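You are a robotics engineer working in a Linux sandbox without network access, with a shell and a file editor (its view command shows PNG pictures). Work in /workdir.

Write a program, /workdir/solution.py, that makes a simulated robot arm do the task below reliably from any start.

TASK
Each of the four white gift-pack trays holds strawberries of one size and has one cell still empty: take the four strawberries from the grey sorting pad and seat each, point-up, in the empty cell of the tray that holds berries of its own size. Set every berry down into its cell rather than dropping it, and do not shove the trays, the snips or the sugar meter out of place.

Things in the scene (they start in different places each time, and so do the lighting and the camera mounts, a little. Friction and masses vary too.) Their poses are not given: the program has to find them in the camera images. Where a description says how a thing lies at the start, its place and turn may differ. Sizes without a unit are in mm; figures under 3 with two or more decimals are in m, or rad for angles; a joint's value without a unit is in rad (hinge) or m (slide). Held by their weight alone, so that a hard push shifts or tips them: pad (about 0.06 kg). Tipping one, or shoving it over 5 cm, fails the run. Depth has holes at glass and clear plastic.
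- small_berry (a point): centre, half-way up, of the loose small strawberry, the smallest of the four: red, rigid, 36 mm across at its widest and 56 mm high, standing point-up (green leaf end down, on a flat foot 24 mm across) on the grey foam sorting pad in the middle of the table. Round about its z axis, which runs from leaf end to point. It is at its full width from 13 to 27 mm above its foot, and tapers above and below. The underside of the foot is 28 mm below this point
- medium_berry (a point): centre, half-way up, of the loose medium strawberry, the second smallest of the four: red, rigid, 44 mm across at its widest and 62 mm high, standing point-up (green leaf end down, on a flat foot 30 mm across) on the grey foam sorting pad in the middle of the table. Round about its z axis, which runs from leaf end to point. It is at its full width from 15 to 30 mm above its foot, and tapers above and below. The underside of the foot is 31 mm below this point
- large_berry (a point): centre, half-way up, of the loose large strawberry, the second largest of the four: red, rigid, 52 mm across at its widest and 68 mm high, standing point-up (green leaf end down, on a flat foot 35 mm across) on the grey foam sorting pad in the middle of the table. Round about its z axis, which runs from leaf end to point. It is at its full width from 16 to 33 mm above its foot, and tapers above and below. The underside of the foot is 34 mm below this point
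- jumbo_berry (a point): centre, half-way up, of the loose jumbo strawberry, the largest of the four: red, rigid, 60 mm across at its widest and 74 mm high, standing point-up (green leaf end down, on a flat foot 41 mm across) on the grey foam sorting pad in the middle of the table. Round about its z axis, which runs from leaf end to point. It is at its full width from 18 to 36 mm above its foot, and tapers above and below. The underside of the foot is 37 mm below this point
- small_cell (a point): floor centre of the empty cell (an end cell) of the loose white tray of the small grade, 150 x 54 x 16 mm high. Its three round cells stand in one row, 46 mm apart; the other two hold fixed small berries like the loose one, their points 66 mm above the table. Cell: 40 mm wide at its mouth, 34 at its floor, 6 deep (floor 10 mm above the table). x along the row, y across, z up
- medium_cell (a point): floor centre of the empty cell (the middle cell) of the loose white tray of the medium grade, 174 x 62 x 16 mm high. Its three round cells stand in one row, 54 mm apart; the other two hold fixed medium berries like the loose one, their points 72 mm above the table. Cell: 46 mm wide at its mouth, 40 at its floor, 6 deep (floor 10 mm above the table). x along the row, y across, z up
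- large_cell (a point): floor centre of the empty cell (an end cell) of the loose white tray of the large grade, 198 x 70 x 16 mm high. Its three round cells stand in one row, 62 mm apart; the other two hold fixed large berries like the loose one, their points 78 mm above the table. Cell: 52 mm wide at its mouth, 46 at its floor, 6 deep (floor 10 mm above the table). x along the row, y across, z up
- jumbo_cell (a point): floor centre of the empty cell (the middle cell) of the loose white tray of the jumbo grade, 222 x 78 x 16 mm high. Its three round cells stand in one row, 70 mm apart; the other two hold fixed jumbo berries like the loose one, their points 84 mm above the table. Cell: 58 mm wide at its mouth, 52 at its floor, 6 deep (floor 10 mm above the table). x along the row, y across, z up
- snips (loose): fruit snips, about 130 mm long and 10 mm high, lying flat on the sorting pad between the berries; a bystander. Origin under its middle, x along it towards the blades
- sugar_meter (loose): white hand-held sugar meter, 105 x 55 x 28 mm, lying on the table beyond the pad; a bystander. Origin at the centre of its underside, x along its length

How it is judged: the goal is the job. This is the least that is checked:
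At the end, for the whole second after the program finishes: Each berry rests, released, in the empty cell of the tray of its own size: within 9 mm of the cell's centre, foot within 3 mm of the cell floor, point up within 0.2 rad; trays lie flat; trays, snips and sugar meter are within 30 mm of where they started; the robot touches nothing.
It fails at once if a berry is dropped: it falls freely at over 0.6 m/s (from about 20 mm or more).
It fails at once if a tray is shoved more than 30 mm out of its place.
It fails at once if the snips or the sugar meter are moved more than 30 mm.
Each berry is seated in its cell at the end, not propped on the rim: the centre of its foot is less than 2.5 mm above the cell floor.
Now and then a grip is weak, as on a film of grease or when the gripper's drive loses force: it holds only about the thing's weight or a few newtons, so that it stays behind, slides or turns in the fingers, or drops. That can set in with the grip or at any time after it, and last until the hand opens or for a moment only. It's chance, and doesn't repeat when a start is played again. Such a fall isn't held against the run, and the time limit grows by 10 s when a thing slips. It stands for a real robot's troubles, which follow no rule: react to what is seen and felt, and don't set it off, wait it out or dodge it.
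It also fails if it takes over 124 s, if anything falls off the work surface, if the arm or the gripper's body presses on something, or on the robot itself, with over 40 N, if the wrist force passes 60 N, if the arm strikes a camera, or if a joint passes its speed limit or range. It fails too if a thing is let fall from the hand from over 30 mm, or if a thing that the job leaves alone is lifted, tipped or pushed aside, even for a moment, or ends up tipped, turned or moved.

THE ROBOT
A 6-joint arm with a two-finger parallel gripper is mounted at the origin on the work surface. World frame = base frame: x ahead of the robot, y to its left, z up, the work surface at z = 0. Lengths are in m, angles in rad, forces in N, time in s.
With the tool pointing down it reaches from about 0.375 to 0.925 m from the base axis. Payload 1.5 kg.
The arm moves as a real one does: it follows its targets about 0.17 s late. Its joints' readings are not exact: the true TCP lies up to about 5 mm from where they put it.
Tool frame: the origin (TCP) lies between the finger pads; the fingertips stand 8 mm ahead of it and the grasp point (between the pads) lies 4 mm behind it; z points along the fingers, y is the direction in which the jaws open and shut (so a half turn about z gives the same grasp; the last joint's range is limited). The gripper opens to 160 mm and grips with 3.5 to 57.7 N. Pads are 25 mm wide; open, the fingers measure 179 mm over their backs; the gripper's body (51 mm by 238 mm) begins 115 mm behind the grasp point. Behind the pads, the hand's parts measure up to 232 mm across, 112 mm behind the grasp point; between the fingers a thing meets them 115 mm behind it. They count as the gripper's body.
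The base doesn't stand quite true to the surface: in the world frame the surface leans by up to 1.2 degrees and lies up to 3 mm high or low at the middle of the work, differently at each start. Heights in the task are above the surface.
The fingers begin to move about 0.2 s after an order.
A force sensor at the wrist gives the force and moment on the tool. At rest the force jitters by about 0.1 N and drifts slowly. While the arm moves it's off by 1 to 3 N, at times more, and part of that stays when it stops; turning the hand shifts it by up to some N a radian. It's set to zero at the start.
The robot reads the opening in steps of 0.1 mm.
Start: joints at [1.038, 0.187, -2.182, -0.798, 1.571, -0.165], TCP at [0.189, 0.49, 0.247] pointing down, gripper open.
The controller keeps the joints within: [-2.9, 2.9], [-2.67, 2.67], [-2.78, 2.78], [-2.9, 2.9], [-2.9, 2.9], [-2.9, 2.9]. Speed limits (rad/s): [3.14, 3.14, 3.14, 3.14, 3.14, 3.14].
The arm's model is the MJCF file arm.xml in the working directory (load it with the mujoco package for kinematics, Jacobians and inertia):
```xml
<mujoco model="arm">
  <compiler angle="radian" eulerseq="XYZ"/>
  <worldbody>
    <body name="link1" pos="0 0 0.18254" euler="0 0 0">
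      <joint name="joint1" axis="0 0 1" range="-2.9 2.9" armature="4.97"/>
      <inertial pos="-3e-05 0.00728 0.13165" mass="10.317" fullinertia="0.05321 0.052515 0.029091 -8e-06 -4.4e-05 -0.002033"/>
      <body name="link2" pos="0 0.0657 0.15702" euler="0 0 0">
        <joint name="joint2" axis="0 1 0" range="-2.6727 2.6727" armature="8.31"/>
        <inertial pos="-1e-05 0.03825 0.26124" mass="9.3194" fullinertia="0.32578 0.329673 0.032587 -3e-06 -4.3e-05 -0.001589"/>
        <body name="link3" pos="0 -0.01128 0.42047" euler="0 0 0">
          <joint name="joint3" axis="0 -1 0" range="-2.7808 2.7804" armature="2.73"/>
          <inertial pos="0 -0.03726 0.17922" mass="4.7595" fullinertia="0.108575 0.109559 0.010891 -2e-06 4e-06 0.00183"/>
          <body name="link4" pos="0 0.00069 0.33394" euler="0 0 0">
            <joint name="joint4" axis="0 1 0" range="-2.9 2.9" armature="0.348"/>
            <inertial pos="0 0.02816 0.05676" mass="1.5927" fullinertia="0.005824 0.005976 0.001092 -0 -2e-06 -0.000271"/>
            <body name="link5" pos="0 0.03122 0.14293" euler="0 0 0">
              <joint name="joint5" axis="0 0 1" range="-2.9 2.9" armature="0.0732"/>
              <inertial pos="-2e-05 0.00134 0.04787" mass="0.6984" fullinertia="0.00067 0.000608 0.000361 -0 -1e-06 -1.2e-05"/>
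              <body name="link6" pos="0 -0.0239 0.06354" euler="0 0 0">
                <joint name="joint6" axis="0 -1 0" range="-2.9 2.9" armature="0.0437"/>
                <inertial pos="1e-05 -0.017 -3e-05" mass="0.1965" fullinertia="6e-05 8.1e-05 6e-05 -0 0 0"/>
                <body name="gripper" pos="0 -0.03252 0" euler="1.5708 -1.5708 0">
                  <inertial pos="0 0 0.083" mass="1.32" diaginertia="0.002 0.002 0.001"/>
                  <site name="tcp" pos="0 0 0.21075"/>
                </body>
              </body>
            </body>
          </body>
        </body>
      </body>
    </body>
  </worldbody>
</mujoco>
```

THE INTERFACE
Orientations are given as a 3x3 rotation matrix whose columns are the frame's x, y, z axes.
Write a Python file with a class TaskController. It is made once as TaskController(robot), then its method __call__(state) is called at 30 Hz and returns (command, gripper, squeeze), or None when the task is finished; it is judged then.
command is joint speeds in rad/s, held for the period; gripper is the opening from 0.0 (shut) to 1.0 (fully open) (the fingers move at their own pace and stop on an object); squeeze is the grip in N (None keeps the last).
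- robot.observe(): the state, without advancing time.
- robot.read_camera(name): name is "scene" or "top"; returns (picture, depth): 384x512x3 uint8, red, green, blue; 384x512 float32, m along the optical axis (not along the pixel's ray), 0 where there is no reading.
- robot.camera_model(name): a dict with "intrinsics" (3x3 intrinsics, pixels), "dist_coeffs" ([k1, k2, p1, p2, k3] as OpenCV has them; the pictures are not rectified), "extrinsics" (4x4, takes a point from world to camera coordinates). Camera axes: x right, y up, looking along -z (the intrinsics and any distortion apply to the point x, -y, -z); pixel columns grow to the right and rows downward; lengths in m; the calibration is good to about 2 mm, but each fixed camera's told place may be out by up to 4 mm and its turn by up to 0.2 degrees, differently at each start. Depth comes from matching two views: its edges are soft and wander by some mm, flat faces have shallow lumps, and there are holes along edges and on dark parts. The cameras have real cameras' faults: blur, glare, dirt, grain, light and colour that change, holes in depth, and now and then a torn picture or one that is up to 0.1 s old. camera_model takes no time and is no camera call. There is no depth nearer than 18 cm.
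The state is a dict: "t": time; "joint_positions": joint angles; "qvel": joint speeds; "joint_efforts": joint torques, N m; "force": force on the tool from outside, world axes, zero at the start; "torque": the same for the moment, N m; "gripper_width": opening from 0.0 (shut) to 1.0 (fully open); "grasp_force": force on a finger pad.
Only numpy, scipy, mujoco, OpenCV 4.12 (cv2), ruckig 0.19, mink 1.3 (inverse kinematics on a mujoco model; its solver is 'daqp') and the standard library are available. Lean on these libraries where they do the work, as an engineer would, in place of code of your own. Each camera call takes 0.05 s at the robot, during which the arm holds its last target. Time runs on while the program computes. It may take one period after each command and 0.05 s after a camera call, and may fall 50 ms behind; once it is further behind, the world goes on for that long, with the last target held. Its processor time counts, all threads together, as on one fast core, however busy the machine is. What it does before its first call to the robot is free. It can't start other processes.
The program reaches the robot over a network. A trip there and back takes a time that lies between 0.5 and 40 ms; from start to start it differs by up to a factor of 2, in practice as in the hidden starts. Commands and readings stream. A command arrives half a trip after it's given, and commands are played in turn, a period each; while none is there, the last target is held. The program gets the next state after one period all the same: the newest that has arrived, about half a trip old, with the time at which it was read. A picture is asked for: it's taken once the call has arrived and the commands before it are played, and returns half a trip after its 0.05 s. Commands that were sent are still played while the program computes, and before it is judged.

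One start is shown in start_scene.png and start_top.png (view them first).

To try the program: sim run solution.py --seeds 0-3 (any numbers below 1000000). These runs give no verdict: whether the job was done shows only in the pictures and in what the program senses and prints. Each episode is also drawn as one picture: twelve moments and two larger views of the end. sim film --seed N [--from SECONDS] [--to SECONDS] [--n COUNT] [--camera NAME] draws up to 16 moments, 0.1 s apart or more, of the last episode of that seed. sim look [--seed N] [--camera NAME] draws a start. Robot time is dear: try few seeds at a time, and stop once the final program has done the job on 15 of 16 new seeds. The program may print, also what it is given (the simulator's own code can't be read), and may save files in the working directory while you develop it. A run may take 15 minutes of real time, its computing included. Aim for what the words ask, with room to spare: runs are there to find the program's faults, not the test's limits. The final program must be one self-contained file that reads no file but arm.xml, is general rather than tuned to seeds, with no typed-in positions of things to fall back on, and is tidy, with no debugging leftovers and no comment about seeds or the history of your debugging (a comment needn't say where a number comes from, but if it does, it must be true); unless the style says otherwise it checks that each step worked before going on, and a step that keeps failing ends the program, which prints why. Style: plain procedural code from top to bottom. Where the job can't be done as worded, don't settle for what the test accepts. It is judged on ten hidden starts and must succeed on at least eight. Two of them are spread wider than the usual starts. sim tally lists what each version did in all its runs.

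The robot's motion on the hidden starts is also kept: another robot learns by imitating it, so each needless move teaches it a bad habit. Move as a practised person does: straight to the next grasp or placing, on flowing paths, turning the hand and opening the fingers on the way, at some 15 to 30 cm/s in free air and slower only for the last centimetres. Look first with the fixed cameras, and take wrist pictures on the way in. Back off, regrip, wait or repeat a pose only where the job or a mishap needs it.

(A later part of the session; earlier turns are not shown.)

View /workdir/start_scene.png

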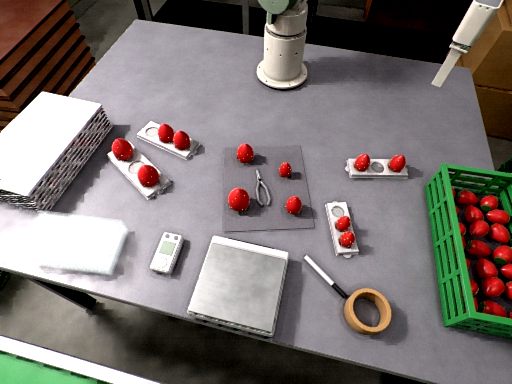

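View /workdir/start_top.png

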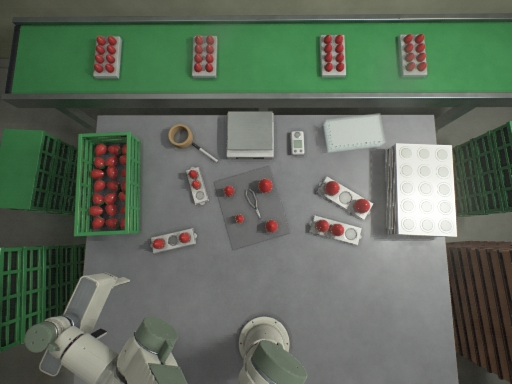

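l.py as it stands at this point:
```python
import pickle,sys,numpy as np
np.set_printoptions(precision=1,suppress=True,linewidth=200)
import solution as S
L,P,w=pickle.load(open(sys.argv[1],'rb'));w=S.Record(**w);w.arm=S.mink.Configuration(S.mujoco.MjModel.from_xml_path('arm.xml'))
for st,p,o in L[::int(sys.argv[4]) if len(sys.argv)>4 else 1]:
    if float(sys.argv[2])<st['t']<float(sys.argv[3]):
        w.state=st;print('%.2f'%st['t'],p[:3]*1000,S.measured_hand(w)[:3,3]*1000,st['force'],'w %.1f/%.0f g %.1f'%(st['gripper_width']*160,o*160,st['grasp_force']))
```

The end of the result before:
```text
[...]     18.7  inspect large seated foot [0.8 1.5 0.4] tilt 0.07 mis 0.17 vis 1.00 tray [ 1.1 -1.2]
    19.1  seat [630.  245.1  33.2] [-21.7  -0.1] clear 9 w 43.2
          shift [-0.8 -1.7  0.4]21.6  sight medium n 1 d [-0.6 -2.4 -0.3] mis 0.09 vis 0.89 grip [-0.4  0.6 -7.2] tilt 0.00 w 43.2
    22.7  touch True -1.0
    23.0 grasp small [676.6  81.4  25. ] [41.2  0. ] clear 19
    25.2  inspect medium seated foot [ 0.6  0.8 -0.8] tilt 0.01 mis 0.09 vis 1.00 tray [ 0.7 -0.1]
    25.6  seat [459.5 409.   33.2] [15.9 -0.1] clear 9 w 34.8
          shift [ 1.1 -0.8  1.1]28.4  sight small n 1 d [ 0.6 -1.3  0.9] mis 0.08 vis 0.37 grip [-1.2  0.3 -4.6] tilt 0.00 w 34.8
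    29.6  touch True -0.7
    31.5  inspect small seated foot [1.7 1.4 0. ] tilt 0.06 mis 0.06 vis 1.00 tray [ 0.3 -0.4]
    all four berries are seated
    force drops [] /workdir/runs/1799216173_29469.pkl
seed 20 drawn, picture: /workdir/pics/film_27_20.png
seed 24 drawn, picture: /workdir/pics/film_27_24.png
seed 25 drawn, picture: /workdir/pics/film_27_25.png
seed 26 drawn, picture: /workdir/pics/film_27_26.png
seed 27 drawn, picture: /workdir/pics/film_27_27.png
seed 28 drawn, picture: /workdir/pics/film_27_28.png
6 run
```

```bash
cd /workdir; python l.py runs/1799216076_25790.pkl 30.4 32.2; echo; python l.py runs/1799216076_25790.pkl 8.5 9.7 ; echo; python l.py runs/1799216084_25787.pkl 4.3 5.5 2
```

```text
30.41 [ 558.8 -359.9   37.7] [ 558.4 -359.8   44.8] [-0.5  1.1  0.1] w 34.8/0 g 15.0
30.44 [ 558.8 -359.9   37.1] [ 558.2 -359.7   42.7] [-0.   0.2 -0.3] w 34.8/0 g 15.0
30.48 [ 558.8 -359.9   36.7] [ 558.1 -359.7   41.1] [ 0.3  0.5 -0.5] w 34.8/0 g 15.0
30.51 [ 558.8 -359.9   36.2] [ 558.2 -359.6   39.7] [-0.2  0.2 -0.4] w 34.8/0 g 15.0
30.54 [ 558.8 -359.9   35.7] [ 558.3 -359.7   38.8] [-0.2  0.5 -0.1] w 34.8/0 g 15.0
30.57 [ 558.8 -359.9   35.3] [ 558.4 -359.9   38.1] [ 0.   0.8 -0.2] w 34.8/0 g 15.0
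30.61 [ 558.8 -359.9   34.8] [ 558.6 -360.    37.6] [-0.2  0.7  0.2] w 34.8/0 g 15.0
30.64 [ 558.8 -359.9   34.3] [ 558.8 -360.1   37.2] [ 0.2  0.7 -0.1] w 34.8/0 g 15.0
30.68 [ 558.8 -359.9   33.9] [ 558.9 -360.2   36.9] [ 0.2  0.8 -0.1] w 34.8/0 g 15.0
30.71 [ 558.8 -359.9   33.4] [ 559.  -360.3   36.6] [-0.   0.9  0.1] w 34.8/0 g 15.0
30.74 [ 558.8 -359.9   32.9] [ 559.  -360.3   36.2] [ 0.2  0.7 -0.1] w 34.8/0 g 15.0
30.77 [ 558.8 -359.9   32.5] [ 559.1 -360.3   35.7] [ 0.1  0.9 -0.4] w 34.8/0 g 15.0
30.81 [ 558.8 -359.9   32. ] [ 559.1 -360.3   35.3] [0.3 0.6 0. ] w 34.8/0 g 15.0
30.84 [ 558.8 -359.9   31.5] [ 559.  -360.3   34.7] [0.2 0.5 0.1] w 34.8/0 g 15.0
30.88 [ 558.8 -359.9   31.1] [ 559.  -360.3   34.2] [-0.1  0.2 -0.3] w 34.8/0 g 15.0
30.91 [ 558.8 -359.9   30.6] [ 559.  -360.2   33.7] [-0.3  0.2 -0.2] w 34.8/0 g 15.0
30.94 [ 558.8 -359.9   30.1] [ 559.  -360.2   33.2] [-0.2  0.2 -0.1] w 34.8/0 g 15.0
30.98 [ 558.8 -359.9   29.7] [ 559.  -360.1   32.7] [-0.1  0.4  0.1] w 34.8/0 g 15.0
31.01 [ 558.8 -359.9   29.2] [ 559.1 -360.2   32.3] [-0.4  0.7  1.5] w 34.8/0 g 15.0
31.04 [ 558.8 -359.9   28.7] [ 559.2 -360.4   32.1] [-0.2  1.   1.6] w 34.8/0 g 15.0
31.07 [ 558.8 -359.9   28.3] [ 559.4 -360.4   31.8] [-0.2  1.3  1.5] w 34.8/0 g 15.0
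31.11 [ 558.8 -359.9   27.8] [ 559.4 -360.5   31.3] [-0.3  1.2  1.6] w 34.8/0 g 15.0
31.14 [ 558.8 -359.9   27.3] [ 559.4 -360.4   30.8] [-0.   0.9  1.4] w 34.8/0 g 15.0
31.18 [ 558.8 -359.9   26.9] [ 559.3 -360.4   30.3] [-0.1  0.7  1.4] w 34.8/0 g 15.0
31.21 [ 558.8 -359.9   26.4] [ 559.2 -360.4   29.7] [-0.   0.9  1.4] w 34.8/0 g 15.0
31.24 [ 558.8 -359.9   25.9] [ 559.2 -360.4   29.2] [-0.2  0.6  1.5] w 34.8/0 g 15.0
31.27 [ 558.8 -359.9   25.5] [ 559.1 -360.4   28.6] [-0.2  0.3  1.2] w 34.8/0 g 15.0
31.31 [ 558.8 -359.9   25. ] [ 559.  -360.4   28.1] [-0.2  0.5  1.5] w 34.8/0 g 15.0
31.34 [ 558.8 -359.9   26.1] [ 559.2 -360.5   27.8] [-1.6  1.8  6.7] w 34.8/0 g 15.0
31.38 [ 558.8 -359.9   27.2] [ 559.5 -360.8   27.9] [-1.3  1.8  5.6] w 34.8/0 g 15.0
31.41 [ 558.8 -359.9   27.2] [ 559.9 -361.    27.8] [-1.7  2.   9.6] w 34.8/50 g 15.0
31.44 [ 558.8 -359.9   27.2] [ 560.1 -361.2   27.9] [-1.5  1.9  8.9] w 34.8/50 g 15.0
31.48 [ 558.8 -359.9   27.2] [ 560.1 -361.2   27.8] [-1.4  1.9  8. ] w 34.8/50 g 15.0
31.51 [ 558.8 -359.9   27.2] [ 560.1 -361.2   27.9] [-1.3  1.8  7.9] w 34.8/50 g 15.0
31.54 [ 558.8 -359.9   27.2] [ 560.1 -361.2   27.9] [-1.   1.6  7.3] w 34.8/50 g 15.0
31.57 [ 558.8 -359.9   27.2] [ 560.1 -361.2   27.9] [-0.3  1.2  6. ] w 34.8/50 g 15.0
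31.61 [ 558.8 -359.9   27.2] [ 560.1 -361.2   27.9] [-0.2  0.8  5.4] w 34.8/50 g 15.0
31.64 [ 558.8 -359.9   27.2] [ 559.9 -361.1   27.7] [0.3 0.3 1.2] w 36.2/50 g 0.0
31.68 [ 558.8 -359.9   27.2] [ 559.8 -360.4   27.3] [0.4 3.5 7.3] w 40.3/50 g 3.0
31.71 [ 558.8 -359.9   27.4] [ 559.7 -360.5   27.4] [-0.   0.5  0.6] w 45.0/50 g 0.0
31.74 [ 558.8 -359.9   27.7] [ 559.8 -360.3   27.3] [-0.5  3.3  6.5] w 47.5/50 g 3.7
31.77 [ 558.8 -359.9   28.5] [ 559.7 -360.5   27.4] [-0.1  1.8  2.5] w 48.7/50 g 1.3
31.81 [ 558.8 -359.9   29.8] [ 559.6 -360.5   27.4] [-0.4  1.9  4.2] w 49.4/50 g 2.2
31.84 [ 558.8 -359.9   31.6] [ 559.6 -360.4   27.4] [0.5 1.  1.7] w 49.7/50 g 0.9
31.88 [ 558.8 -359.9   34.2] [ 559.3 -360.4   27.4] [0.7 0.6 1.3] w 49.8/50 g 0.6
31.91 [ 558.8 -359.9   37.5] [ 558.9 -360.3   27.4] [0.3 0.2 0.2] w 50.0/50 g 0.2
31.94 [ 558.8 -359.9   41.6] [ 558.3 -360.    27.6] [-0.4  0.4 -0.2] w 50.0/50 g 0.0
31.98 [ 558.8 -359.9   46.5] [ 557.8 -359.6   28.2] [-0.8  0.3 -1. ] w 50.0/50 g 0.0
32.01 [ 558.8 -359.9   52. ] [ 557.6 -359.2   29.5] [-0.2  0.3 -1.5] w 50.0/50 g 0.0
32.04 [ 558.8 -359.9   58.2] [ 557.4 -359.1   31.5] [-0.1  0.5 -0.9] w 50.0/50 g 0.0
32.08 [ 558.8 -359.9   64.9] [ 557.4 -359.2   34.5] [-0.   1.  -1.4] w 50.0/50 g 0.0
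32.11 [ 558.8 -359.9   71.9] [ 557.5 -359.4   38.3] [-0.3  0.3 -1.4] w 50.0/50 g 0.0
32.14 [ 558.8 -359.9   79.2] [ 557.6 -359.7   42.8] [ 0.2  0.1 -0.9] w 50.0/50 g 0.0
32.17 [ 558.8 -359.9   86.6] [ 557.8 -359.9   48.1] [ 0.5 -0.2 -1.3] w 50.0/50 g 0.0

8.53 [529.7 167.4  28.8] [528.  167.3  30.3] [-0.1  0.9 -1. ] w 59.4/0 g 15.0
8.57 [529.7 167.4  28.3] [528.  167.3  29.9] [ 0.   0.9 -1. ] w 59.4/0 g 15.0
8.60 [529.7 167.4  27.8] [527.9 167.3  29.4] [-0.5  0.9 -0.9] w 59.4/0 g 15.0
8.63 [529.7 167.4  27.4] [527.9 167.3  28.9] [-0.4  0.7 -0.7] w 59.4/0 g 15.0
8.67 [529.7 167.4  26.9] [527.9 167.3  28.4] [-0.1  0.8 -0.6] w 59.4/0 g 15.0
8.70 [529.7 167.4  26.4] [527.9 167.3  27.9] [-0.5  0.1 -0.1] w 59.4/0 g 15.0
8.73 [529.7 167.4  27.5] [528.  167.2  27.6] [-1.9 -0.1  4.3] w 59.4/0 g 15.0
8.77 [529.7 167.4  28.5] [528.5 167.4  27.6] [-1.2  0.4  4.1] w 59.4/0 g 15.0
8.80 [529.7 167.4  28.5] [529.  167.5  27.5] [-2.2  0.   7.6] w 59.4/74 g 15.0
8.83 [529.7 167.4  28.5] [529.3 167.6  27.5] [-2.1  0.3  8.4] w 59.4/74 g 15.0
8.87 [529.7 167.4  28.5] [529.4 167.6  27.5] [-1.7  0.3  7.5] w 59.4/74 g 15.0
8.90 [529.7 167.4  28.5] [529.4 167.7  27.5] [-1.6  0.4  6.5] w 59.4/74 g 15.0
8.93 [529.7 167.4  28.5] [529.4 167.6  27.5] [-1.3  0.4  5.9] w 59.4/74 g 15.0
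8.97 [529.7 167.4  28.5] [529.3 167.6  27.5] [-0.7  0.3  4.3] w 59.4/74 g 15.0
9.00 [529.7 167.4  28.5] [529.3 167.6  27.6] [-0.4  0.5  3.9] w 59.4/74 g 15.0
9.03 [529.7 167.4  28.5] [529.1 167.5  27.4] [0.8 0.6 0.5] w 60.9/74 g 0.0
9.07 [529.7 167.4  28.5] [528.4 167.4  26.9] [-0.6  2.4  2. ] w 65.0/74 g 2.2
9.10 [529.7 167.4  28.6] [528.7 166.6  27.1] [ 0.3 -2.2  1.3] w 69.4/74 g 0.5
9.13 [529.7 167.4  29. ] [528.8 167.3  27.1] [1.  0.9 1.2] w 71.8/74 g 0.0
9.17 [529.7 167.4  29.8] [528.5 167.2  26.9] [ 0.3 -0.7  2.7] w 72.9/74 g 1.3
9.20 [529.7 167.4  31.1] [528.3 167.3  27. ] [-0.1  0.4  0.6] w 73.4/74 g 0.2
9.23 [529.7 167.4  33.1] [528.2 167.3  26.9] [0.4 0.4 1.1] w 73.7/74 g 0.6
9.27 [529.7 167.4  35.8] [528.2 167.3  27. ] [ 0.5  0.4 -0.2] w 73.8/74 g 0.0
9.30 [529.7 167.4  39.3] [527.8 167.3  27.2] [-0.   0.5 -0.3] w 74.0/74 g 0.0
9.33 [529.7 167.4  43.6] [527.3 167.4  27.6] [-0.1  1.2 -0.9] w 74.0/74 g 0.0
9.37 [529.7 167.4  48.5] [527.  167.2  28.5] [-0.1  0.6 -0.5] w 74.0/74 g 0.0
9.40 [529.7 167.4  54.1] [526.7 167.1  30.1] [-0.1  0.  -0.6] w 74.0/74 g 0.0
9.43 [529.7 167.4  60.1] [526.6 167.1  32.3] [-0.   0.2 -0.7] w 74.0/74 g 0.0
9.47 [529.7 167.4  66.4] [526.5 167.1  35.3] [-0.2  1.1 -0.9] w 74.0/74 g 0.0
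9.50 [529.7 167.4  72.9] [526.5 167.1  39.1] [-0.3  1.3 -1. ] w 74.0/74 g 0.0
9.53 [529.7 167.3  79.5] [526.7 167.1  43.6] [-0.5  1.  -1.7] w 74.0/74 g 0.0
9.57 [529.8 167.2  86. ] [526.9 167.1  48.7] [-0.1  0.4 -1.9] w 74.0/74 g 0.0
9.60 [530.1 166.7  92.4] [527.1 167.1  54.2] [-0.1  0.9 -1.1] w 74.0/74 g 0.0
9.63 [530.7 165.8  98.4] [527.2 167.2  60.2] [-0.7  0.8 -0.4] w 74.0/74 g 0.0
9.67 [531.8 164.2 103.9] [527.4 167.2  66.4] [-0.7  1.2 -0.1] w 74.0/74 g 0.0

4.37 [624.4 103.5  25. ] [620.5 106.2  25.4] [ 1.1  1.6 -1. ] w 70.8/0 g 1.2
4.43 [624.4 103.5  25. ] [620.6 106.4  25.4] [-0.8  0.5  1.7] w 59.2/0 g 15.1
4.50 [624.4 103.5  25.6] [620.7 106.4  25.4] [-0.9  0.   2.5] w 59.2/0 g 15.0
4.57 [624.4 103.5  27.6] [620.7 106.4  25.3] [-1.5 -0.   3.2] w 59.2/0 g 15.0
4.63 [624.4 103.5  32.2] [620.6 106.6  25.2] [0.2 0.5 0.7] w 59.1/0 g 10.7
4.70 [624.4 103.5  39.7] [619.9 106.7  25.2] [ 0.3  1.1 -1.6] w 59.1/0 g 9.0
4.77 [624.4 103.5  50.2] [618.6 106.7  26.7] [-0.2  0.7 -1.8] w 59.1/0 g 8.9
4.83 [624.4 103.5  62.6] [618.2 106.7  31.7] [-0.   0.5 -1.7] w 59.1/0 g 8.9
4.90 [624.4 103.5  76.1] [618.6 106.9  40.1] [-0.5  0.5 -3.1] w 58.9/0 g 8.9
4.97 [624.3 103.7  89.5] [619.2 107.1  51.2] [ 0.7  0.7 -0.3] w 57.8/0 g 8.1
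5.03 [623.4 105.2 102. ] [620.8 108.   64.9] [-2.3  1.2  8.7] w 46.4/0 g 10.0
5.10 [621.7 108.2 112.3] [622.7 108.8  79.8] [-3.2  2.5 14.1] w 24.7/0 g 10.9
5.17 [620.5 110.3 119.4] [621.8 108.   92.2] [0.2 0.5 0.5] w 6.3/0 g 0.0
5.23 [619.8 111.5 123.3] [619.2 109.4 102.4] [-0.4  1.4 -0.5] w 1.5/0 g 0.0
5.30 [619.7 111.7 124.1] [618.6 111.8 112.8] [0.2 1.7 0.9] w 0.4/0 g 0.0
5.37 [619.7 111.7 124.1] [618.  113.5 119.9] [0.2 0.9 1.4] w 0.4/0 g 0.0
5.43 [619.7 111.7 124.1] [617.1 114.6 123.2] [0.1 1.1 0.8] w 0.4/0 g 0.0
```

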